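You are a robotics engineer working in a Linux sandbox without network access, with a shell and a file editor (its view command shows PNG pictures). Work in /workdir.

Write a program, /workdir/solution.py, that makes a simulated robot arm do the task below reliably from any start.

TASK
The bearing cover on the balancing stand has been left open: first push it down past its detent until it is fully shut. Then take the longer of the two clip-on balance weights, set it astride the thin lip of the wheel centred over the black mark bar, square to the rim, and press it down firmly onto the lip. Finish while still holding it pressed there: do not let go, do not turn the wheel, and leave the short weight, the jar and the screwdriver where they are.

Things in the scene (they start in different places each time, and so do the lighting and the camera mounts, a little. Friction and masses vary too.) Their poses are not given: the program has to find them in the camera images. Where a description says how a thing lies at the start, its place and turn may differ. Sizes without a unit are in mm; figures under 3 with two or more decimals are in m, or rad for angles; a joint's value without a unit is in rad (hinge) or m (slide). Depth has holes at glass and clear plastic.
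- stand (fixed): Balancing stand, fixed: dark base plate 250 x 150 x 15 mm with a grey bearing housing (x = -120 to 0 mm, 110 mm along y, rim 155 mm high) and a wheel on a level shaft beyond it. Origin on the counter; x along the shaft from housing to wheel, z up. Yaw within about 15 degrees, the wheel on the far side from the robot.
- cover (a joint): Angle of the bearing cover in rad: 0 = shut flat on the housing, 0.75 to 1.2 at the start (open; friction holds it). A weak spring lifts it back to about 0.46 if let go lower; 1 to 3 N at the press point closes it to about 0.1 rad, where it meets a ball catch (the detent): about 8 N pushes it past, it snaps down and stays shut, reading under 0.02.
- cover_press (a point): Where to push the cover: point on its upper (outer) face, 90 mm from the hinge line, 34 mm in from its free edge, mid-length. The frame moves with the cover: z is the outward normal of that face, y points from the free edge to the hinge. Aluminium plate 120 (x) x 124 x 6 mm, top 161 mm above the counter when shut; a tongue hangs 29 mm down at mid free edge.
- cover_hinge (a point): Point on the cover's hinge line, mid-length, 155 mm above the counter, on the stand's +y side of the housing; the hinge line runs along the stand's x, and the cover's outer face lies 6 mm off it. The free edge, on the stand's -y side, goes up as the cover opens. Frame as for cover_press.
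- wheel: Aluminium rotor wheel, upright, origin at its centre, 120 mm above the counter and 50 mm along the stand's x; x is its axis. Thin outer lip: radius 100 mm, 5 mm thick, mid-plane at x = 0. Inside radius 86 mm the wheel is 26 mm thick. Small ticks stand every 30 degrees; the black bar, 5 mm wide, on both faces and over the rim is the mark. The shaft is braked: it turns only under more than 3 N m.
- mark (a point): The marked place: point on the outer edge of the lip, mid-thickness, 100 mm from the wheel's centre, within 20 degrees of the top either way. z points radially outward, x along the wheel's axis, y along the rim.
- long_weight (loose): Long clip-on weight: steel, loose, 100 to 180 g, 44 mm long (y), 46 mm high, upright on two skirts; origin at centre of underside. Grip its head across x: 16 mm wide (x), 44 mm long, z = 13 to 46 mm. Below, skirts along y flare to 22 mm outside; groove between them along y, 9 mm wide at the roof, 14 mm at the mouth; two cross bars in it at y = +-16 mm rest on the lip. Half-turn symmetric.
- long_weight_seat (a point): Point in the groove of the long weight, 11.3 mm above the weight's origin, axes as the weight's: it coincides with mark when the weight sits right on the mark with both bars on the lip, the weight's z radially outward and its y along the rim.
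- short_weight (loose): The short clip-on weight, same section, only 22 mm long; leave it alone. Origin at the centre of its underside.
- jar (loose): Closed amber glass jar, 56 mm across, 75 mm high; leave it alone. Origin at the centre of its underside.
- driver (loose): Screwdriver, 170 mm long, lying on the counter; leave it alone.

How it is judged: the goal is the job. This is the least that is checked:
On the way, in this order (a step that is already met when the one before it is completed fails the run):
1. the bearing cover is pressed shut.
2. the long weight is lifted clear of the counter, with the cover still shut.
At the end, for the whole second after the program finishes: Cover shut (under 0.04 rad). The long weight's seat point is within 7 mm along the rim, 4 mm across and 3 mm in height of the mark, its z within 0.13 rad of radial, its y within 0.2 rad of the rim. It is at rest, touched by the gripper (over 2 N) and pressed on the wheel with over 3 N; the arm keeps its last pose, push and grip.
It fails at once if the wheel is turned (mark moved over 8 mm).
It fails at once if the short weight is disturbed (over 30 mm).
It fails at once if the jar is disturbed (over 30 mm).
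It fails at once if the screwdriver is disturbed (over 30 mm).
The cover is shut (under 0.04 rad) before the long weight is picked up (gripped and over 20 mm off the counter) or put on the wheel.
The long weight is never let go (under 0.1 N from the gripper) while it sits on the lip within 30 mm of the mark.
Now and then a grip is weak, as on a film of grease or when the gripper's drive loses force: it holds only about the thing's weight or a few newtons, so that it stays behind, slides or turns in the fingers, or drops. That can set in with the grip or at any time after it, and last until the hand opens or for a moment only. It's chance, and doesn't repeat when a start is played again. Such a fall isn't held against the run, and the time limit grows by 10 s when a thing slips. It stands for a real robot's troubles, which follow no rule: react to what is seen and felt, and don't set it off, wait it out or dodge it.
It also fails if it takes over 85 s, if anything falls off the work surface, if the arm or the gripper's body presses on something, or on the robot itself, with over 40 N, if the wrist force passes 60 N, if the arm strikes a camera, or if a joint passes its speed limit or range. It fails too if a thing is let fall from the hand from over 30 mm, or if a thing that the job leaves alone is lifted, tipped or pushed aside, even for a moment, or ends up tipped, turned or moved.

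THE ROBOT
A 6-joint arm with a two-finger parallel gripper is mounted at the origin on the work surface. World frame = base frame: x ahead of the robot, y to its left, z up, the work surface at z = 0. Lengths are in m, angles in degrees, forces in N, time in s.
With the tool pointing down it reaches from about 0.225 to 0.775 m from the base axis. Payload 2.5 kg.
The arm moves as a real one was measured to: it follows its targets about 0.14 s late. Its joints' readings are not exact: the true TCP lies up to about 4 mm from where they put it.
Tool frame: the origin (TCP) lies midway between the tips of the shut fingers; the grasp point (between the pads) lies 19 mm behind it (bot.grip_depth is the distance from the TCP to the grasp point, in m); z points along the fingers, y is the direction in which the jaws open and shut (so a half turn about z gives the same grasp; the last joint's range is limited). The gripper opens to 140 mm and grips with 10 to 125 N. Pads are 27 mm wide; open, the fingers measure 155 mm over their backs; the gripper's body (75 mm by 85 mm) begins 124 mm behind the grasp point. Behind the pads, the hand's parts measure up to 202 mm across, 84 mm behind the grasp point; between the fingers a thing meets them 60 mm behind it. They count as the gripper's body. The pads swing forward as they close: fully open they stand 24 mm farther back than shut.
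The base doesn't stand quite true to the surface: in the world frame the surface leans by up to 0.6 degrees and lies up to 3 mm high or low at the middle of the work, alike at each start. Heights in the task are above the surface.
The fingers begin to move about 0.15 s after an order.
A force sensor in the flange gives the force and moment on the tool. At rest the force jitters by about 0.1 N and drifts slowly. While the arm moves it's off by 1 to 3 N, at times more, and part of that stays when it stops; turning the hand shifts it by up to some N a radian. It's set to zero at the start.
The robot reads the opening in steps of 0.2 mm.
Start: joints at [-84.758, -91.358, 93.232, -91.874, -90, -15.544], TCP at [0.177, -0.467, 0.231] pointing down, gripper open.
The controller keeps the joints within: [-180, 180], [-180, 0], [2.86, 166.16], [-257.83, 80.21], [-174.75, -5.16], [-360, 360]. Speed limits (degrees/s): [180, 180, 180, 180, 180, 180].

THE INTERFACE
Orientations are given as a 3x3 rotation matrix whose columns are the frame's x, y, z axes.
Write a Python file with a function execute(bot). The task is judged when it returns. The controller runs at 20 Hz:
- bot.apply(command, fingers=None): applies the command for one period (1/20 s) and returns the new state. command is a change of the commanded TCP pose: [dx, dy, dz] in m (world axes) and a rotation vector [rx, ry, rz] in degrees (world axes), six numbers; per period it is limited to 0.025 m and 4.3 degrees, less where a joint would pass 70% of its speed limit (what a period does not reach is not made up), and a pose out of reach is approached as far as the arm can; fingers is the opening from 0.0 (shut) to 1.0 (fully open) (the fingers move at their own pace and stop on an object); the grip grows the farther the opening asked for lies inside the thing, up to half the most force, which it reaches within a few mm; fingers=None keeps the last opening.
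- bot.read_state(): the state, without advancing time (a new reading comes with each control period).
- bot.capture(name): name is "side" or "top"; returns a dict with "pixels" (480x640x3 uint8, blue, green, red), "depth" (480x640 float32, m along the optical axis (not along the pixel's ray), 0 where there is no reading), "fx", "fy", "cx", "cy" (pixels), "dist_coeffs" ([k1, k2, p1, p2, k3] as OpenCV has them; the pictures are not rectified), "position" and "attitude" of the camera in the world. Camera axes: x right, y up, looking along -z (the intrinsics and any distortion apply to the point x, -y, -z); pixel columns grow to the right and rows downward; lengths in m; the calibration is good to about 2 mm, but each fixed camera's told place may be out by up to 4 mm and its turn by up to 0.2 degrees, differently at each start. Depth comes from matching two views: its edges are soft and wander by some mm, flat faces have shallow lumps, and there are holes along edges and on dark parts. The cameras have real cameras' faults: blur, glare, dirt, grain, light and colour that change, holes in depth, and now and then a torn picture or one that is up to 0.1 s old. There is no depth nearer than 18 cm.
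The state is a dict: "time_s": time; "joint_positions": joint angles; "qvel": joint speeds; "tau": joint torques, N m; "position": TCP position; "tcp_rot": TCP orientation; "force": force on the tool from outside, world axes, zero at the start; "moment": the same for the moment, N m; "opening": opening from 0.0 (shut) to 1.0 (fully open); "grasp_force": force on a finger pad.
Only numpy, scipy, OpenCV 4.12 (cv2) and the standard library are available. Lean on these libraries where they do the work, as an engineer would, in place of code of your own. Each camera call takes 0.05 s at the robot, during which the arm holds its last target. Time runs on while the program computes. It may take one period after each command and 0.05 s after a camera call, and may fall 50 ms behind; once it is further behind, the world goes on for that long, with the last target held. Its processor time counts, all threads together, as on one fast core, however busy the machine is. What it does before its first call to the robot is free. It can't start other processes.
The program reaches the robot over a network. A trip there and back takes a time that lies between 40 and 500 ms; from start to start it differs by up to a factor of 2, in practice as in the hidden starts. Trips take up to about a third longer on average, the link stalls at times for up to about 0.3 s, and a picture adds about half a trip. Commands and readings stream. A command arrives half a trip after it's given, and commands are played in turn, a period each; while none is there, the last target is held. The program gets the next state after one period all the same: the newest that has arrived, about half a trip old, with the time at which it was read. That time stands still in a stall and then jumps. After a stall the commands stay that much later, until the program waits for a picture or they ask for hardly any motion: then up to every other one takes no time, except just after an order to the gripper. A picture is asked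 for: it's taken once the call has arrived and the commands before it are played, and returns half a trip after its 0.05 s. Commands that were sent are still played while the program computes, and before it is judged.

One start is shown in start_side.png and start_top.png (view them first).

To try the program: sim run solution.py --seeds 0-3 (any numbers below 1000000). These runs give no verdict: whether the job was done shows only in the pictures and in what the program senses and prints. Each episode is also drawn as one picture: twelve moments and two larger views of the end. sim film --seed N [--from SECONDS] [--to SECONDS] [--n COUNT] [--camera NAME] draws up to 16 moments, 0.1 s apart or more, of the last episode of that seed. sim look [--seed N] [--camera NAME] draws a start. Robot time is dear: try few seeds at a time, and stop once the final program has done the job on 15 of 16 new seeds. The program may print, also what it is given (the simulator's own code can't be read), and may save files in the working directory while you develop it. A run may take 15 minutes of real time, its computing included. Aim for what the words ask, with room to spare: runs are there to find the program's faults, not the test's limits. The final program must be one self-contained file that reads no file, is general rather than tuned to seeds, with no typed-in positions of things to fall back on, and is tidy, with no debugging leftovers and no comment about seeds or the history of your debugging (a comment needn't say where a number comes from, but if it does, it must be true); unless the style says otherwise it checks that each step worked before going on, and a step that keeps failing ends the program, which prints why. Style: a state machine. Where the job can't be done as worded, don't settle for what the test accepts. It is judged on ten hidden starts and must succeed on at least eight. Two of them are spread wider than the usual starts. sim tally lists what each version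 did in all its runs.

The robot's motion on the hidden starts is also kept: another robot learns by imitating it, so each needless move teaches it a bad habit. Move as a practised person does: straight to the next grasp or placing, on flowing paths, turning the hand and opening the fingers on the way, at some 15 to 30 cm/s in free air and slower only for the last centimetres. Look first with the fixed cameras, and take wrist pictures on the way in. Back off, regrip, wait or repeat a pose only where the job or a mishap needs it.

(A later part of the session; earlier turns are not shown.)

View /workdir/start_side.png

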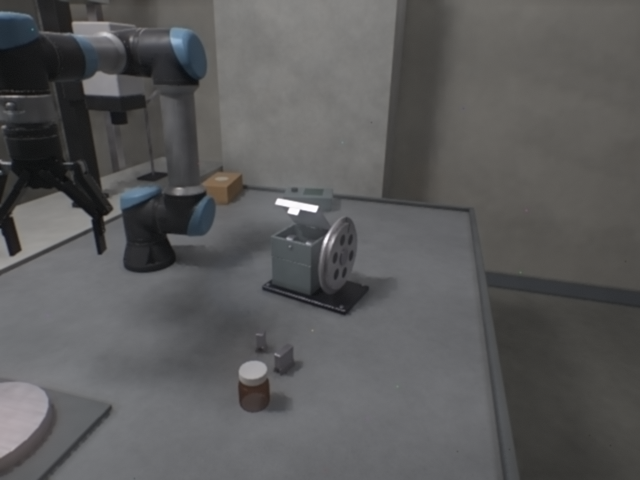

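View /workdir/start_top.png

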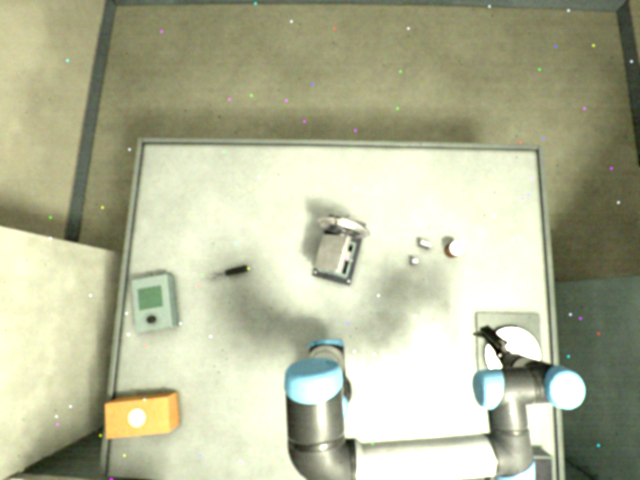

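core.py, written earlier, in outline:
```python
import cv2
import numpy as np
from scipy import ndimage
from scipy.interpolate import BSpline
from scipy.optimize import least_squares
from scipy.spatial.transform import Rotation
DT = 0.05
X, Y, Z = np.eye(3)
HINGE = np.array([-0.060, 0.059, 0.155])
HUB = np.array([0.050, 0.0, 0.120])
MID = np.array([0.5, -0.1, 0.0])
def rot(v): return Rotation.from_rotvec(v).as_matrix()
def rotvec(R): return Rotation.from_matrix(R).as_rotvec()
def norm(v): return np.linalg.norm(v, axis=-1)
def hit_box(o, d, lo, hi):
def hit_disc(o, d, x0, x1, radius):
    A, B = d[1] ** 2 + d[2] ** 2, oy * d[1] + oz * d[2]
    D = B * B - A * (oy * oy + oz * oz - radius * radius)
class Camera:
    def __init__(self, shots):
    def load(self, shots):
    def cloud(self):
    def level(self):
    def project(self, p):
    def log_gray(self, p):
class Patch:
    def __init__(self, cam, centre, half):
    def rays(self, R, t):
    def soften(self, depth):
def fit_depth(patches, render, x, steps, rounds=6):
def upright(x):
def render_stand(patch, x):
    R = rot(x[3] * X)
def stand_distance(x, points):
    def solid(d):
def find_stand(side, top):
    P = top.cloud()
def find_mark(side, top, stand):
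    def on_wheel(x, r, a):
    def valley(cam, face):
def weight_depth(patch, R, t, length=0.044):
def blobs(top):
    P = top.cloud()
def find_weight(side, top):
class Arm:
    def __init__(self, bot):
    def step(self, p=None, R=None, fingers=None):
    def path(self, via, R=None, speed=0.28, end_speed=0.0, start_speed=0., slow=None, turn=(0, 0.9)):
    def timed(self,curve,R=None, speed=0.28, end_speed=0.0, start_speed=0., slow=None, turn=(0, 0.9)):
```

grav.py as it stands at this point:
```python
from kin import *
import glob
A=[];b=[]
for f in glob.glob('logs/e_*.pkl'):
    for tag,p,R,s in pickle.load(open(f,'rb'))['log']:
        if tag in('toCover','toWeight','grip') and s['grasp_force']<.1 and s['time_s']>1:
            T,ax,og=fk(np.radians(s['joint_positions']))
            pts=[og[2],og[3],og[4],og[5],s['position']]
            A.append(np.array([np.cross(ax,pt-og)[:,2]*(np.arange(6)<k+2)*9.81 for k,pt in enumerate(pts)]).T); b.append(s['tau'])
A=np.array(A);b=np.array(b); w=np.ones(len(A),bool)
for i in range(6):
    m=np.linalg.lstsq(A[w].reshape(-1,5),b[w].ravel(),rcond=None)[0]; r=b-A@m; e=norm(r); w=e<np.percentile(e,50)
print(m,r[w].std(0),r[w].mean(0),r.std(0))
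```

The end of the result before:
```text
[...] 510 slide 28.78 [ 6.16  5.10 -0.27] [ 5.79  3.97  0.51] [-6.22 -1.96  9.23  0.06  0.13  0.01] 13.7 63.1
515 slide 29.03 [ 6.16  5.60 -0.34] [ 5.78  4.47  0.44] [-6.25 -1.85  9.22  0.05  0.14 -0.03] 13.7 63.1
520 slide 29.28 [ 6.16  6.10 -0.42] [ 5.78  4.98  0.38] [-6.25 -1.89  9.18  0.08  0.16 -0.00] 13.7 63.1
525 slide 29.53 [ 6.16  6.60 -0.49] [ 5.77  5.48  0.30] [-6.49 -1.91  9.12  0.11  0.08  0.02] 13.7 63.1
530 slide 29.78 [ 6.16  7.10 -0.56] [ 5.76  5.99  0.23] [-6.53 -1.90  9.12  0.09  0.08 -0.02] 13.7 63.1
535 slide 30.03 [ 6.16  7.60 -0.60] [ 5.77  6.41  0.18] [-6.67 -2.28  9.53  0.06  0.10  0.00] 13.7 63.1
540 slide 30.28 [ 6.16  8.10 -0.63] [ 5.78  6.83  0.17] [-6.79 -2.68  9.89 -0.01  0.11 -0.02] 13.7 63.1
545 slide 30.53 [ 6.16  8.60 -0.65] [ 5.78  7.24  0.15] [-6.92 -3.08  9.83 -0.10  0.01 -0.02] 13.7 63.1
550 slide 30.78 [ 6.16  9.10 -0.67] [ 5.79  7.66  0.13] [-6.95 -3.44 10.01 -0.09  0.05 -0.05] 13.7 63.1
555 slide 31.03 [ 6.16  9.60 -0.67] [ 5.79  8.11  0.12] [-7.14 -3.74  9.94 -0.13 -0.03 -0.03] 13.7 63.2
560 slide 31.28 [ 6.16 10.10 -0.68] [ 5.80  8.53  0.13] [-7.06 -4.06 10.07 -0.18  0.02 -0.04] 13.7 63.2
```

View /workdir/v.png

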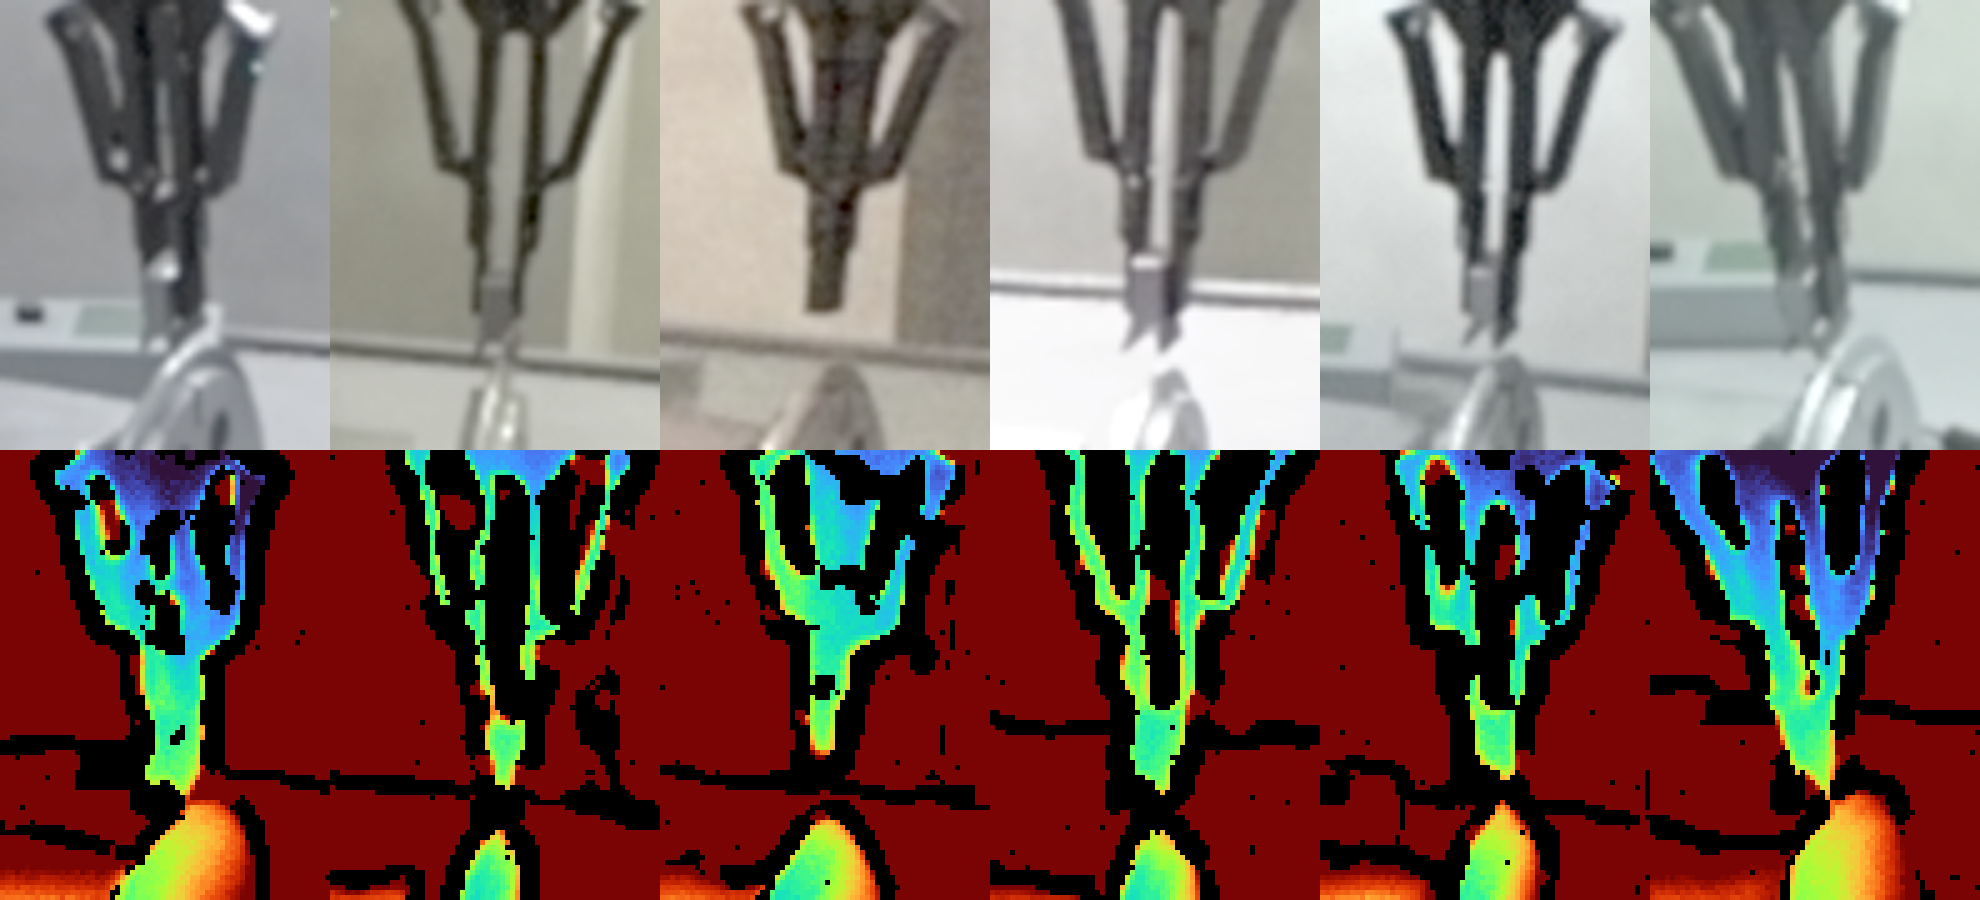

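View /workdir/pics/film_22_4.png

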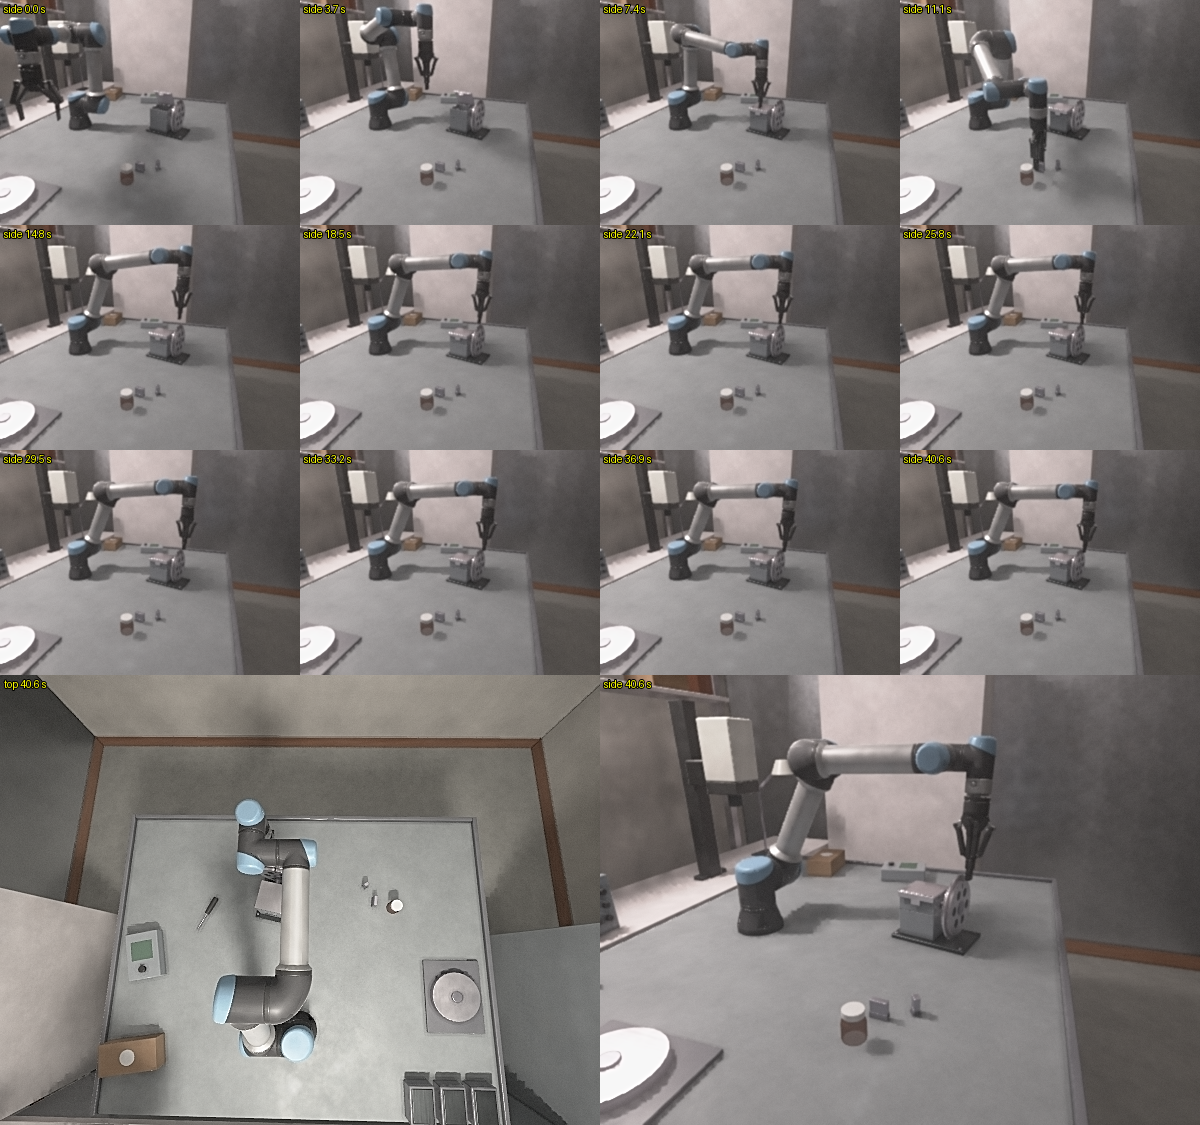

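```bash
cd /workdir; python3 - <<'EOF'
import pickle,numpy as np
for f in('58611','59777','63302'):
    o=pickle.load(open(f'logs/e_{f}.pkl','rb'))
    print(f,' '.join('%s%.2f:z%.0f/%.1f/%.1f'%(l[0][0],l[3]['time_s'],l[3]['position'][2]*1e3,l[3]['opening']*140,l[3]['grasp_force']) for l in o['log'] if l[0] in('grip','carry','hover')))
    print(o['hover']['state']['time_s'],o['hover']['state']['grasp_force'])
EOF
sim film --seed 3 --from 12.5 --to 14.5 --n 8; sim film --seed 4 --from 11.6 --to 13 --n 8
```

```text
58611 g10.17:z36/49.0/0.0 g10.22:z32/49.0/0.0 g10.28:z29/49.0/0.0 g10.32:z27/49.0/0.0 g10.38:z23/49.0/0.0 g10.43:z21/49.0/0.0 g10.47:z20/49.0/0.0 g10.53:z19/49.0/0.0 g10.56:z19/43.0/0.0 g10.62:z19/26.7/0.0 g10.68:z19/14.6/31.4 g10.72:z19/13.7/62.6 g10.76:z19/13.7/62.6 g10.82:z19/13.7/62.6 g10.87:z19/13.7/62.6 g10.92:z19/13.7/62.6 g10.96:z19/13.7/62.6 g11.02:z19/13.7/62.6 c11.07:z19/13.7/62.6 c11.12:z19/13.7/62.6 c11.18:z19/13.7/62.6 c11.22:z19/13.7/62.6 c11.28:z19/13.7/62.6 c11.32:z19/13.7/62.6 c11.37:z19/13.7/62.2 c11.41:z19/13.7/62.2 c11.47:z21/13.7/62.2 c11.52:z23/13.7/62.2 c11.57:z28/13.7/62.2 c11.62:z33/13.7/62.2 c11.67:z40/13.7/62.2 c11.72:z49/13.7/62.2 c11.78:z60/13.7/62.2 c11.82:z70/13.7/62.2 c11.87:z83/13.7/62.2 c11.92:z96/13.7/62.2 c11.97:z109/13.7/62.2 c12.02:z123/13.7/62.2 c12.07:z136/13.7/62.2 c12.12:z152/13.7/62.2 c12.17:z163/13.7/62.2 c12.22:z175/13.7/62.2 c12.28:z190/13.7/62.2 c12.32:z199/13.7/62.2 c12.37:z210/13.7/62.2 c12.43:z222/13.7/62.2 c12.47:z231/13.7/62.2 c12.52:z237/13.7/62.2 c12.57:z246/13.7/62.2 c12.62:z251/13.7/62.2 c12.68:z258/13.7/62.2 c12.72:z263/13.7/62.2 c12.77:z267/13.7/62.2 c12.82:z272/13.7/62.2 c12.88:z275/13.7/62.2 c12.92:z278/13.7/62.2 c12.97:z281/13.7/62.2 c13.02:z283/13.7/62.2 c13.07:z284/13.7/62.2 c13.12:z286/13.7/62.2 c13.17:z287/13.7/62.1 c13.22:z287/13.7/62.1 c13.27:z286/15.5/12.8 c13.32:z285/15.7/8.6 c13.37:z283/12.9/68.2 c13.42:z280/12.9/68.2 h13.47:z276/12.9/68.2 h13.52:z273/12.9/68.2 h13.57:z268/12.9/68.2 h14.43:z253/12.9/68.3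 h14.48:z253/12.9/68.3 h14.54:z253/12.9/68.3 h14.58:z253/12.9/68.3 h14.63:z253/12.9/68.3 h14.69:z253/12.9/68.3 h14.73:z253/12.9/68.3 h14.79:z253/12.9/68.3
14.3917 68.25301051139832
59777 g11.01:z31/49.0/0.0 g11.06:z28/49.0/0.0 g11.11:z25/49.0/0.0 g11.16:z22/49.0/0.0 g11.21:z20/49.0/0.0 g11.26:z18/49.0/0.0 g11.31:z17/49.0/0.0 g11.36:z17/41.1/0.0 g11.40:z17/30.9/0.0 g11.46:z17/16.3/0.0 g11.51:z17/13.7/62.6 g11.56:z17/13.7/62.6 g11.61:z17/13.7/62.6 g11.66:z17/13.7/62.6 g11.71:z17/13.7/62.6 g11.76:z17/13.7/62.6 g11.81:z17/13.7/62.6 g11.86:z17/13.7/62.6 c11.91:z17/13.7/62.6 c11.96:z17/13.7/62.6 c12.01:z17/13.7/62.6 c12.06:z17/13.7/62.6 c12.11:z17/13.7/62.7 c12.16:z17/13.7/62.4 c12.21:z17/15.3/17.6 c12.26:z19/15.5/11.7 c12.31:z21/15.5/10.7 c12.36:z25/15.5/9.7 c12.41:z31/15.5/8.4 c12.46:z38/15.5/7.2 c12.51:z46/15.3/7.0 c12.56:z56/1.7/0.0 c12.61:z67/0.0/0.0 c12.66:z79/0.0/0.0 c12.71:z92/0.0/0.0 c12.76:z105/0.0/0.0 c12.81:z119/0.0/0.0 c12.86:z132/0.0/0.0 c12.91:z145/0.0/0.0 c12.96:z157/0.0/0.0 c13.01:z169/0.0/0.0 c13.06:z181/0.0/0.0 c13.11:z192/0.0/0.0 c13.16:z202/0.0/0.0 c13.21:z211/0.0/0.0 c13.26:z220/0.0/0.0 c13.31:z227/0.0/0.0 c13.36:z234/0.0/0.0 c13.41:z241/0.0/0.0 c13.46:z246/0.0/0.0 c13.51:z251/0.0/0.0 c13.56:z256/0.0/0.0 c13.61:z260/0.0/0.0 c13.66:z264/0.0/0.0 c13.71:z267/0.0/0.0 c13.76:z271/0.0/0.0 c13.81:z273/0.0/0.0 c13.86:z276/0.0/0.0 c13.91:z278/0.0/0.0 c13.96:z280/0.0/0.0 c14.01:z282/0.0/0.0 c14.06:z283/0.0/0.0 c14.11:z284/0.0/0.0 c14.16:z285/0.0/0.0 c14.21:z286/0.0/0.0 c14.26:z286/0.0/0.0 c14.31:z286/0.0/0.0 c14.36:z286/0.0/0.0 c14.41:z285/0.0/0.0 c14.46:z283/0.0/0.0 c14.51:z281/0.0/0.0 c14.56:z278/0.0/0.0 c14.61:z275/0.0/0.0 h14.66:z271/0.0/0.0 h14.71:z267/0.0/0.0 h14.76:z263/0.0/0.0 h15.45:z253/0.0/0.0 h15.50:z253/0.0/0.0 h15.55:z253/0.0/0.0 h15.59:z253/0.0/0.0 h15.65:z253/0.0/0.0 h15.70:z253/0.0/0.0 h15.75:z253/0.0/0.0 h15.80:z253/0.0/0.0
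15.4 0.0
63302 g12.15:z38/49.0/0.0 g12.20:z35/49.0/0.0 g12.25:z32/49.0/0.0 g12.30:z29/49.0/0.0 g12.35:z26/49.0/0.0 g12.40:z23/49.0/0.0 g12.45:z21/49.0/0.0 g12.50:z19/49.0/0.0 g12.54:z18/49.0/0.0 g12.60:z18/43.0/0.0 g12.65:z18/30.9/0.0 g12.69:z18/20.4/0.3 g12.75:z18/13.7/62.6 g12.80:z18/13.7/62.6 g12.85:z18/13.7/62.6 g12.90:z18/13.7/62.6 g12.95:z18/13.7/62.6 g13.00:z18/13.7/62.6 c13.05:z18/13.7/62.6 c13.10:z18/13.7/62.6 c13.14:z18/13.7/62.6 c13.20:z18/13.7/62.6 c13.25:z18/13.7/62.6 c13.29:z18/13.7/62.6 c13.35:z18/13.7/62.6 c13.40:z18/13.7/62.3 c13.44:z18/13.7/62.1 c13.50:z19/13.7/62.1 c13.54:z21/13.7/62.1 c13.60:z26/13.7/62.1 c13.65:z31/13.7/62.1 c13.70:z37/13.7/62.1 c13.75:z45/13.7/62.1 c13.80:z55/13.7/62.1 c13.85:z66/13.7/62.1 c13.90:z78/13.7/62.1 c13.95:z91/13.7/62.1 c14.00:z104/13.7/62.1 c14.05:z118/13.7/62.1 c14.10:z131/13.7/62.1 c14.15:z144/13.7/62.1 c14.20:z158/13.7/62.1 c14.25:z171/13.7/62.1 c14.30:z183/13.7/62.1 c14.34:z194/13.7/62.1 c14.40:z207/13.7/62.1 c14.44:z216/13.7/62.1 c14.50:z228/13.7/62.1 c14.55:z238/13.7/62.1 c14.60:z246/13.7/62.1 c14.65:z253/13.7/62.1 c14.69:z259/13.7/62.1 c14.75:z266/13.7/62.1 c14.80:z271/13.7/62.1 c14.85:z275/13.7/62.1 c14.90:z279/13.7/62.1 c14.95:z282/13.7/62.1 c15.00:z284/13.7/62.1 c15.05:z285/13.7/62.1 c15.10:z286/13.7/62.1 c15.15:z285/13.7/62.1 c15.20:z284/13.7/62.1 h15.24:z282/13.7/62.1 h15.30:z278/13.7/62.1 h15.35:z273/13.7/62.1 h16.38:z253/13.7/62.1 h16.43:z253/13.7/62.1 h16.48:z253/13.7/62.1 h16.53:z253/13.7/62.1 h16.57:z253/13.7/62.1 h16.62:z253/13.7/62.1 h16.68:z253/13.7/62.1 h16.73:z253/13.7/62.1
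16.3333 62.0778751373291
picture: /workdir/pics/part_0_3.png
picture: /workdir/pics/part_1_4.png
```

View /workdir/pics/part_0_3.png

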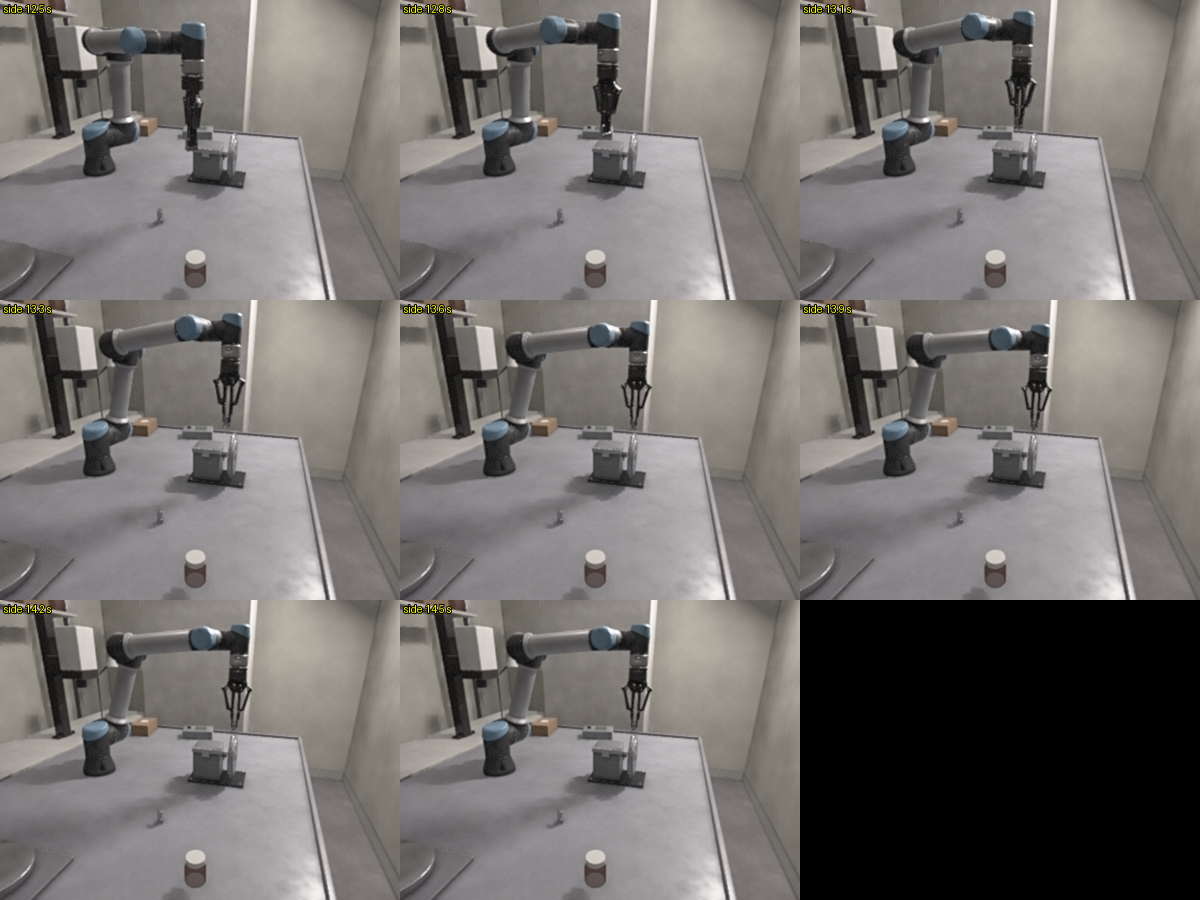

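```bash
cd /workdir; cat > hand.py <<'EOF'
import pickle,glob,numpy as np
from core import *
from scipy.optimize import minimize
np.set_printoptions(precision=2,suppress=True,linewidth=200)
# y0,z0,y1,z1,thick,width  ; y0 moves with the gap, y1 by share
P0=np.array([[3.7,0,3.7,-38,7.4,27],[5.5,-38,5.5,-76,11,27],[8,-76,13,-160,9,35],[24,-78,52,-165,10,27],[5,-75,26,-80,10,27]],float)
SH=[1,1,0,.3,1]
def hand_depth(patch,R,t,gap,P=P0):
    o,d=patch.rays(R,t); out=[]
    for (y0,z0,y1,z1,th,w),sh in zip(P/1e3,SH):
        for s in(-1,1):
            a,b=np.array([0,s*(y0+gap/2),z0]),np.array([0,s*(y1+sh*gap/2),z1]); L=norm(b-a); e=(b-a)/L
            Q=np.array([X,np.cross(e,X),e])
            out.append(hit_box(Q@(o-a),Q@d,np.array([-w/2,-th/2,0]),np.array([w/2,th/2,L])))
    return np.minimum.reduce(out)
def cases():
    C=[]
    for f in sorted(glob.glob('logs/e_*.pkl')):
        o=pickle.load(open(f,'rb'))
        for tag in('pressed','hover'):
            if tag not in o: continue
            side,top=Camera(o['sh']['side']),Camera(o['sh']['top']); find_stand(side,top)
            pl=(side.plane+top.plane)/2; L=rot([pl[1],-pl[0],0])
            e=o[tag]; side.load([e['side']]); s=e['state']
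            p=(s['position']-MID-pl[2]*Z)@L+MID-o.get('dz',.003)*Z; R=L.T@s['tcp_rot']
            C.append((f[7:12]+tag[0],side,R,p,s['opening']*.14+(.001 if s['opening']>.05 else 0),o))
    return C
def match(cam,pa,R,p,gap,P=P0):
    m=pa.soften(np.isfinite(hand_depth(pa,R,p,gap,P)).astype(np.float32)).astype(np.float32)
    (v,u)=pa.window; g=np.log(cam.gray+10)[v.start-5:v.stop+5,u.start-6:u.stop+6]
    S=cv2.matchTemplate(cv2.Sobel(g,cv2.CV_32F,1,0),-cv2.Sobel(m,cv2.CV_32F,1,0),cv2.TM_CCORR_NORMED)
    S=cv2.resize(S,None,fx=11,fy=11,interpolation=cv2.INTER_LANCZOS4); _,sc,_,(a,b)=cv2.minMaxLoc(S)
    return (a-5)/11-6,(b-5)/11-5,sc,m
if __name__=='__main__':
    C=cases(); pas=[Patch(c[1],c[3]-c[2][:,2]*.07,[.06,.02,.066]) for c in C]
    free=[(0,4),(0,3),(1,4),(2,0),(2,2),(2,4),(2,5),(3,0),(3,1),(3,2),(3,4),(3,5),(4,2),(4,1),(4,3),(1,5),(0,5)]
    def mk(x):
        P=P0.copy()
        for (i,j),v in zip(free,x): P[i,j]+=v
        P[0,0]=P[0,2]=P[0,4]/2;P[1,0]=P[1,2]=P[1,4]/2;P[1,1]=P[0,3]; return P
    f=lambda x:-np.mean([match(c[1],pa,c[2],c[3],c[4],mk(x))[2] for c,pa in zip(C,pas)])
    x=np.zeros(len(free)); b=f(x); print(b)
    for st in(3,2,2,1,1):
        for i in range(len(x)):
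            for s in(st,-st):
                while True:
                    y=x.copy();y[i]+=s;c=f(y)
                    if c<b-1e-4:x,b=y,c
                    else:break
    P=mk(x); print(b,P); np.save('P.npy',P); T=[]
    for c,pa in zip(C,pas):
        du,dv,sc,m=match(c[1],pa,c[2],c[3],c[4],P); print(c[0],round(du,2),round(dv,2),round(sc,2))
        g=c[1].gray[pa.window]; g=cv2.cvtColor(cv2.resize((g/g.max()*255).astype(np.uint8),None,fx=6,fy=6,interpolation=cv2.INTER_CUBIC),8)
        M=cv2.warpAffine(cv2.resize(m,None,fx=6,fy=6),np.array([[1,0,du*6],[0,1,dv*6]]),g.shape[1::-1])>.5
        g[:-1,:-1][M[1:,1:]!=M[:-1,:-1]]=(0,0,255); t=np.zeros((440,400,3),np.uint8); g=g[:440,:400]; t[:g.shape[0],:g.shape[1]]=g; T.append(t)
    cv2.imwrite('v.png',np.vstack([np.hstack(T[:5]),np.hstack(T[5:10])]))
EOF
OMP_NUM_THREADS=1 python3 hand.py
```

View /workdir/v.png

```text
-0.7600517362356186
-0.8590467572212219 [[   2.2    0.     2.2  -38.     4.4   27. ]
 [   5.   -38.     5.   -76.    10.    15. ]
 [   7.   -76.    12.  -160.     6.    31. ]
 [  23.   -77.    50.  -165.     7.    25. ]
 [   5.   -75.    18.   -80.    10.    27. ]]
47366h 0.91 0.27 0.82
50805h -1.73 -0.09 0.88
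54346h -0.55 0.64 0.93
54691p 0.73 1.27 0.84
54691h 1.18 1.27 0.66
56453p -0.09 2.45 0.92
56453h 0.0 2.09 0.92
58611h -0.09 1.45 0.91
59777h -1.45 1.64 0.85
63302h -1.36 1.27 0.87
```

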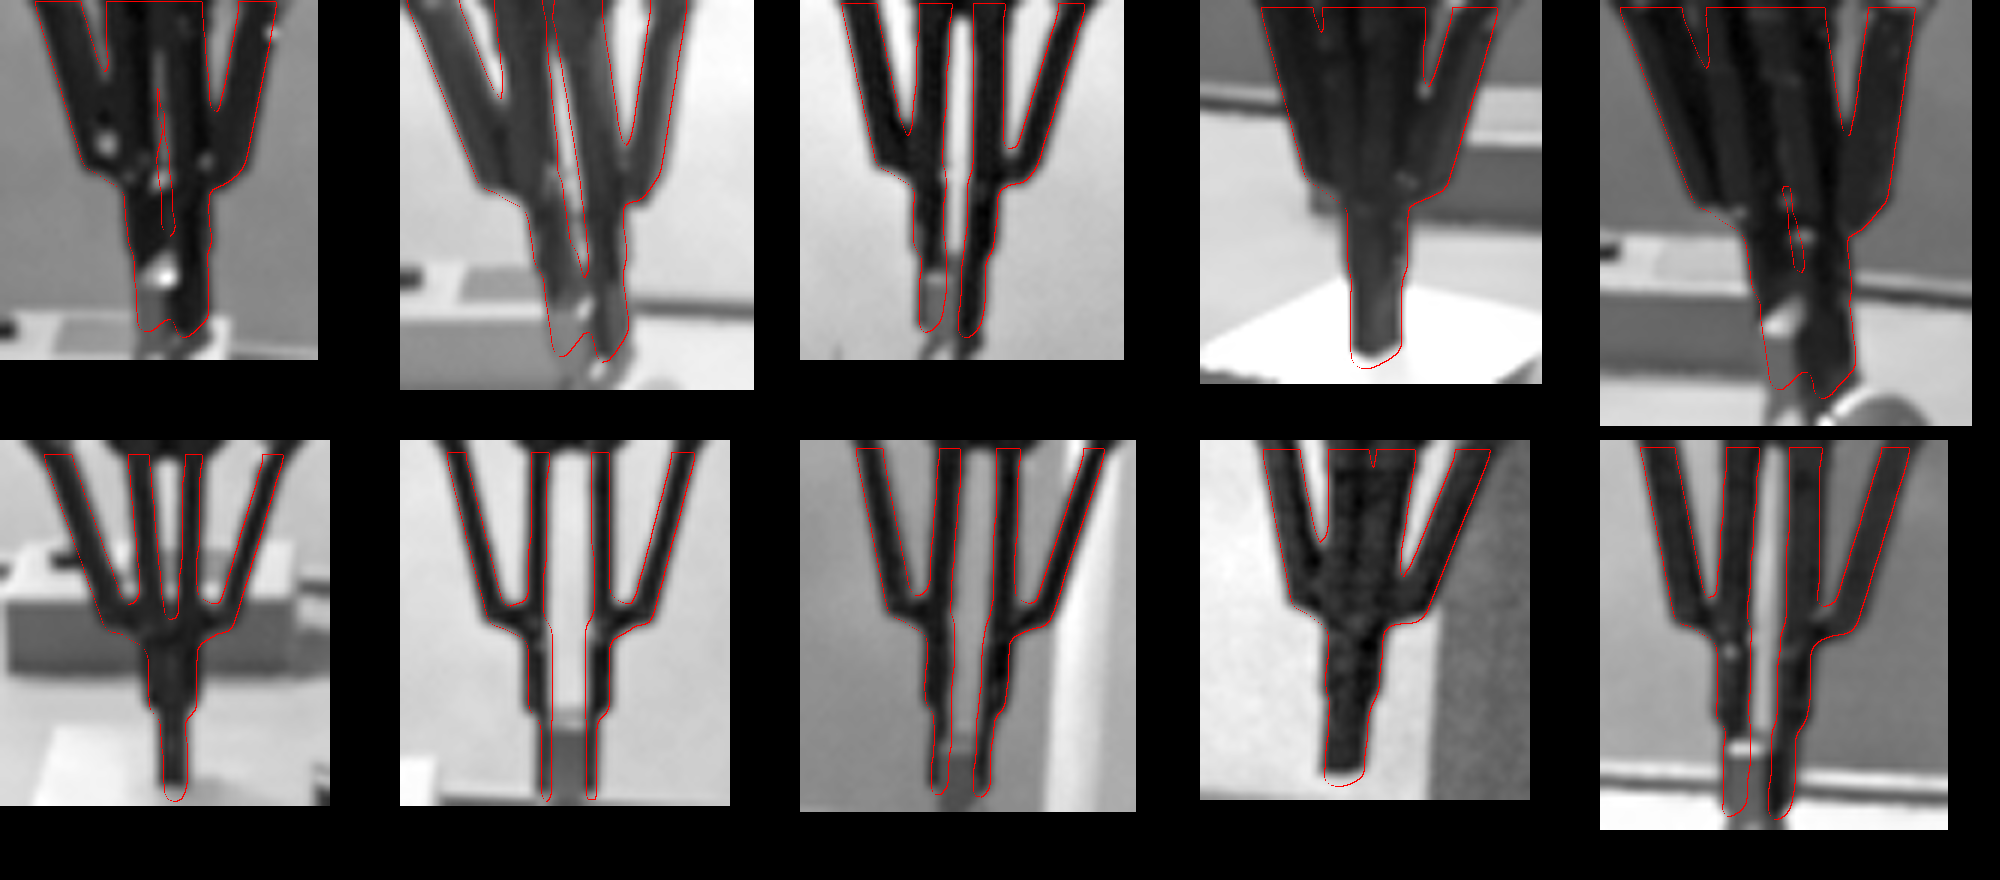

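```bash
cd /workdir; cat > hand2.py <<'EOF'
from hand import *
P=np.load('P.npy'); P[1,5]=22; P[2:,1]+=3; P[1:,3]+=3
for n,cam,R,p,gap,o in cases():
    pa=Patch(cam,p-R[:,2]*.07,[.06,.02,.066]); du,dv,sc,m=match(cam,pa,R,p,gap,P)
    rng=(cam.t-p)@cam.R[:,2]; sh=cam.R@[du,-dv,0]*rng/cam.K[0,0]
    z=hand_depth(pa,R,p+sh,gap,P); hit=np.isfinite(z); cov=pa.soften(hit*1.); mod=pa.soften(np.where(hit,z,0))/np.maximum(cov,1e-6)
    s=n+' sh %s sc %.2f'%(sh*1e3,sc)
    for th in(.7,.9,.98):
        r=(pa.depth-mod)[pa.valid&(cov>th)]*1e3; s+=' | %d %s'%(len(r),np.percentile(r,[25,50,75]).round(1) if len(r) else '')
    print(s,'across',np.round(-(o.get('across',np.nan)*1e3-2.9),1),'along',np.round(-o.get('along',np.nan)*1e3,1))
EOF
OMP_NUM_THREADS=1 python3 hand2.py
```

```text
47366h sh [2.01 1.17 1.41] sc 0.81 | 765 [-5.8 -0.7  5.7] | 636 [-5.2 -0.7  4.8] | 423 [-5.6 -1.6  2.5] across 0.9 along -1.3
50805h sh [-4.8  -0.18  2.87] sc 0.86 | 964 [-6.1 -1.3  6.5] | 797 [-6.6 -2.1  4.6] | 554 [-7.  -3.   2.4] across -3.5 along -3.7
54346h sh [-1.3  -0.14  0.69] sc 0.91 | 385 [ 0.4  5.9 14.8] | 302 [ 0.8  5.8 12.7] | 113 [0.4 3.9 8.3] across -2.2 along 2.4
54691p sh [ 2.08  0.34 -0.62] sc 0.84 | 1006 [-4.1  0.   4. ] | 909 [-4.3 -0.5  3.4] | 754 [-4.5 -1.   2.7] across nan along nan
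54691h sh [ 2.37  0.22 -1.16] sc 0.64 | 1375 [-7.4 -2.5  2.6] | 1194 [-7.2 -2.7  2. ] | 969 [-7.  -2.8  1.1] across nan along nan
56453p sh [-0.12 -1.73 -4.25] sc 0.92 | 356 [ 7.4 13.3 25. ] | 197 [ 6.6 10.8 18. ] | 68 [ 4.1  6.4 10.9] across nan along nan
56453h sh [ 0.21 -1.   -2.66] sc 0.92 | 129 [25.4 37.  45.3] | 40 [14.7 32.9 46.7] | 6 [11.  13.9 17. ] across nan along nan
58611h sh [-0.03 -0.69 -1.8 ] sc 0.91 | 283 [13.2 19.9 35.3] | 158 [11.3 15.7 24.1] | 26 [ 6.   9.4 13.4] across nan along nan
59777h sh [-3.36 -1.74 -1.64] sc 0.85 | 581 [-4.8  0.2  7.4] | 456 [-4.8 -0.5  5.4] | 294 [-5.3 -1.8  4.6] across -26.6 along nan
63302h sh [-2.95 -1.04 -0.55] sc 0.87 | 559 [ 1.7  8.2 16.5] | 416 [ 1.2  6.2 14. ] | 149 [ 0.8  5.8 14.5] across -3.3 along -6.8
```

```bash
cd /workdir; cat > hand3.py <<'EOF'
from hand import *
P=np.load('P.npy'); P[1,5]=22; P[2:,1]+=3; P[1:,3]+=3
img=np.full((900,1500,3),255,np.uint8); crops=[]
for k,(n,cam,R,p,gap,o) in enumerate(cases()):
    pa=Patch(cam,p-R[:,2]*.07,[.06,.02,.066]); du,dv,sc,m=match(cam,pa,R,p,gap,P)
    rng=(cam.t-p)@cam.R[:,2]; sh=cam.R[:,0]*du*rng/cam.K[0,0]
    q=(cam.cloud()[cam.valid]-p-sh)@R
    v=(cam.t-p)@R; v[2]=0; v/=norm(v); w=np.cross(Z,v)
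    q=np.c_[q@v,q@w,q[:,2]]*1e3; q=q[(abs(q[:,0])<70)&(abs(q[:,1])<22)&(q[:,2]<-120)&(q[:,2]>-340)]
    r=np.hypot(q[:,0],q[:,1]); col=tuple(int(c) for c in cv2.applyColorMap(np.uint8([[k*25]]),cv2.COLORMAP_TURBO)[0,0])
    zs=np.arange(-335,-130,5); med=[np.median(r[abs(q[:,2]-z)<3]) if (abs(q[:,2]-z)<3).any() else 0 for z in zs]
    cv2.polylines(img,[np.c_[np.array(med)*10,(zs+340)*4].astype(np.int32)],False,col)
    print(n,[round(np.median(r[(q[:,2]>a)&(q[:,2]<b)]),1) for a,b in((-300,-270),(-270,-245),(-245,-220),(-220,-195))],len(q))
    if k in(1,5):
        u,v=cam.project(p).astype(int); c=o['hover' if n[-1]=='h' else 'pressed']['side']['pixels'][max(v-165,0):v+10,u-45:u+45]; c=cv2.resize(c,None,fx=4,fy=4); x0=760 if k==1 else 1130; img[:c.shape[0],x0:x0+360]=c
for z in range(-320,-120,20): cv2.putText(img,str(z),(0,(z+340)*4),0,.5,(0,0,0))
for r in range(20,70,10): cv2.putText(img,'|'+str(r),(r*10,880),0,.5,(0,0,0))
cv2.imwrite('v.png',img)
EOF
OMP_NUM_THREADS=1 python3 hand3.py 2>&1 | sed 's/np.float64//g'
```

View /workdir/v.png

```text
47366h [(37.5), (33.7), (37.4), (37.9)] 1174
50805h [(38.1), (36.6), (37.1), (35.1)] 1840
54346h [(36.9), (34.4), (35.2), (32.7)] 1218
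54691p [(35.6), (35.8), (37.1), (35.6)] 1644
54691h [(37.6), (35.2), (36.9), (35.4)] 2092
56453p [(34.3), (32.6), (35.1), (35.6)] 1466
56453h [(34.9), (33.5), (34.9), (35.0)] 1521
58611h [(35.8), (35.0), (36.8), (35.5)] 1337
59777h [(38.4), (37.5), (40.0), (38.7)] 1377
63302h [(37.4), (36.6), (37.8), (36.9)] 1603
```

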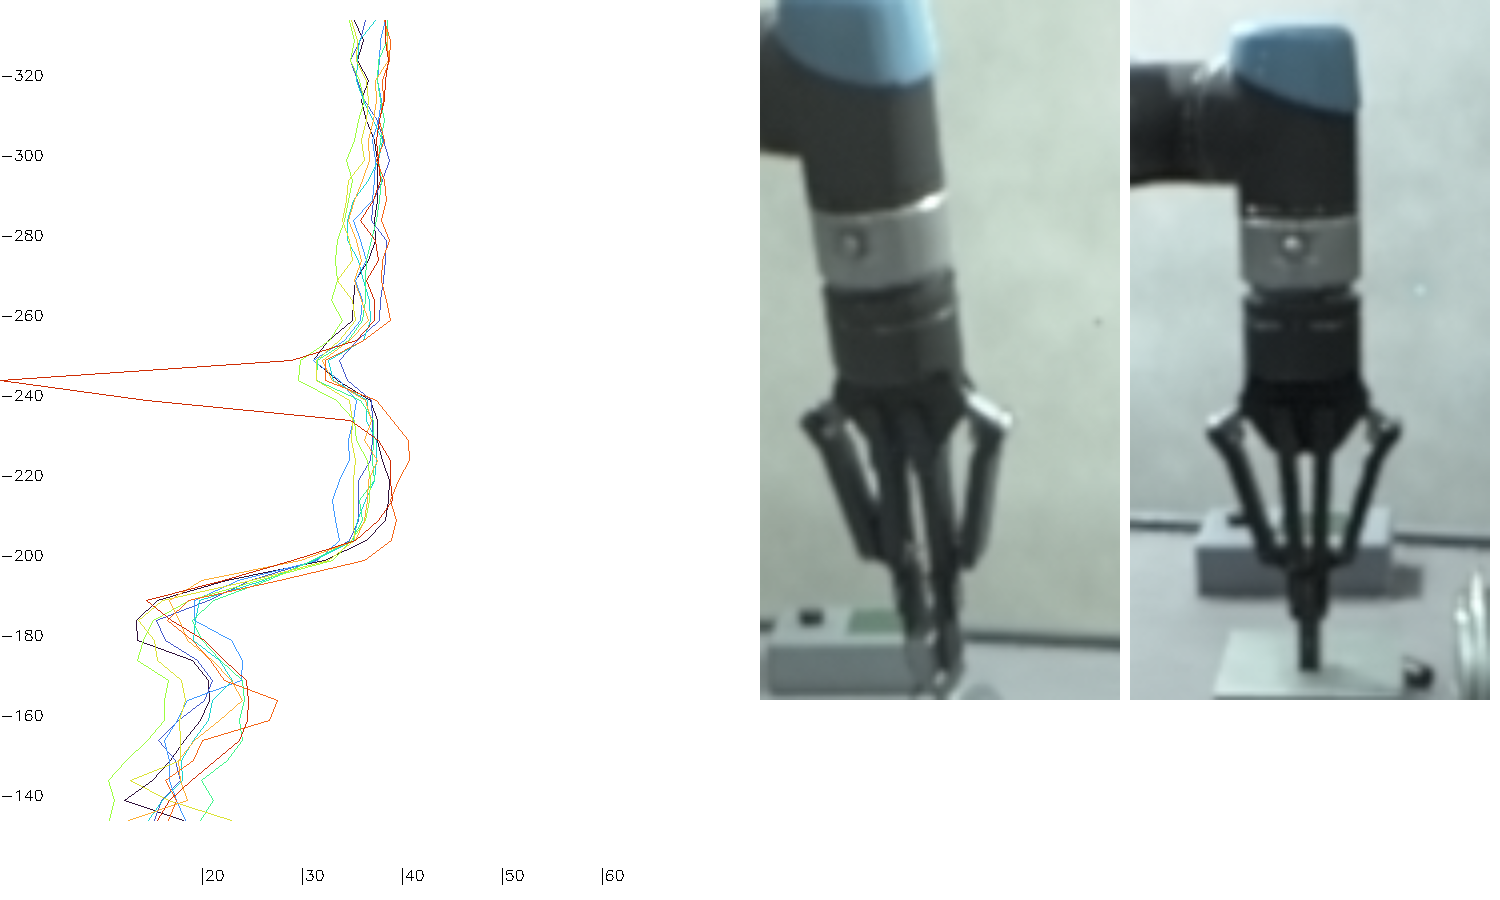

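```bash
cd /workdir; python3 - <<'EOF'
import pickle,glob,numpy as np,cv2
sets=[(f,pickle.load(open(f,'rb'))) for f in sorted(glob.glob('data/c*.pkl'))]+[(f,pickle.load(open(f,'rb'))['sh']) for f in sorted(glob.glob('logs/e_*.pkl'))]
n=0
for f,o in sets:
    for c in('side','top'):
        G=[cv2.GaussianBlur(s['pixels'].mean(2).astype(np.float32),(0,0),1) for s in o[c]]
        for i in range(1,len(G)):
            n+=1
            sh=[cv2.phaseCorrelate(G[0][a:a+60].copy(),G[i][a:a+60].copy())[0][0] for a in range(0,480,60)]
            ratio=(G[i].mean(1)/G[0].mean(1)); d=o[c][i]['depth']-o[c][0]['depth']; m=(o[c][i]['depth']>0)&(o[c][0]['depth']>0)
            if max(np.abs(sh))>.3 or np.abs(np.diff(ratio)).max()>.02: print(f,c,i,np.round(sh,1),np.abs(np.diff(ratio)).max().round(3),np.abs(np.diff(ratio)).argmax(),(abs(d[m])>.05).mean().round(4))
print(n)
EOF
```

```text
data/c002.pkl top 1 [0. 0. 0. 0. 0. 0. 0. 0.] 0.031 421 0.0006
data/c002.pkl top 2 [-0.   0.  -0.   0.   0.   0.  -0.1 -0. ] 0.03 418 0.0008
data/c003.pkl side 1 [-0.  0. -0.  0. -0. -0. -0.  0.] 0.026 191 0.0011
data/c003.pkl top 2 [-0. -0. -0. -0.  0. -0.  0. -0.] 0.034 60 0.0004
data/c007.pkl top 1 [-0.   0.  -0.  -0.  -0.  -0.1  0.1  0. ] 0.041 128 0.0004
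data/c007.pkl top 2 [-0.   0.1 -0.   0.  -0.  -0.   0.1  0. ] 0.048 135 0.0003
data/c008.pkl top 1 [ 0.1 -0.1 -0.   0.  -0.2 -0.  -0.  -0.1] 1040.404 113 0.0004
data/c008.pkl top 2 [ 0.  -0.  -0.  -0.  -0.3  0.3  0.  -0.1] 1.4422122e+06 115 0.0004
data/c009.pkl top 1 [ 0.1  0.  -0.  -0.  -0.  -0.  -0.   0.1] 0.042 27 0.0004
data/c009.pkl top 2 [ 0.1  0.1  0.1 -0.   0.   0.   0.   0. ] 0.035 25 0.0004
data/c011.pkl side 1 [ 0.1 -0.1 -0.2 -0.   0.  -0.1  0.  -0. ] 0.02 216 0.0021
data/c013.pkl top 1 [ 0.   0.1  0.  -0.  -0.  -0.   0.1  0. ] 0.038 117 0.0002
data/c013.pkl top 2 [-0. -0. -0. -0. -0. -0.  0.  0.] 0.03 117 0.0004
logs/e_47366.pkl top 1 [0. 0. 0. 0. 0. 0. 0. 0.] 0.031 421 0.0006
logs/e_54346.pkl top 1 [-0.   0.  -0.  -0.  -0.  -0.1  0.1  0. ] 0.041 128 0.0004
logs/e_59777.pkl side 1 [-0.  0. -0.  0. -0. -0. -0.  0.] 0.026 191 0.0011
76
```

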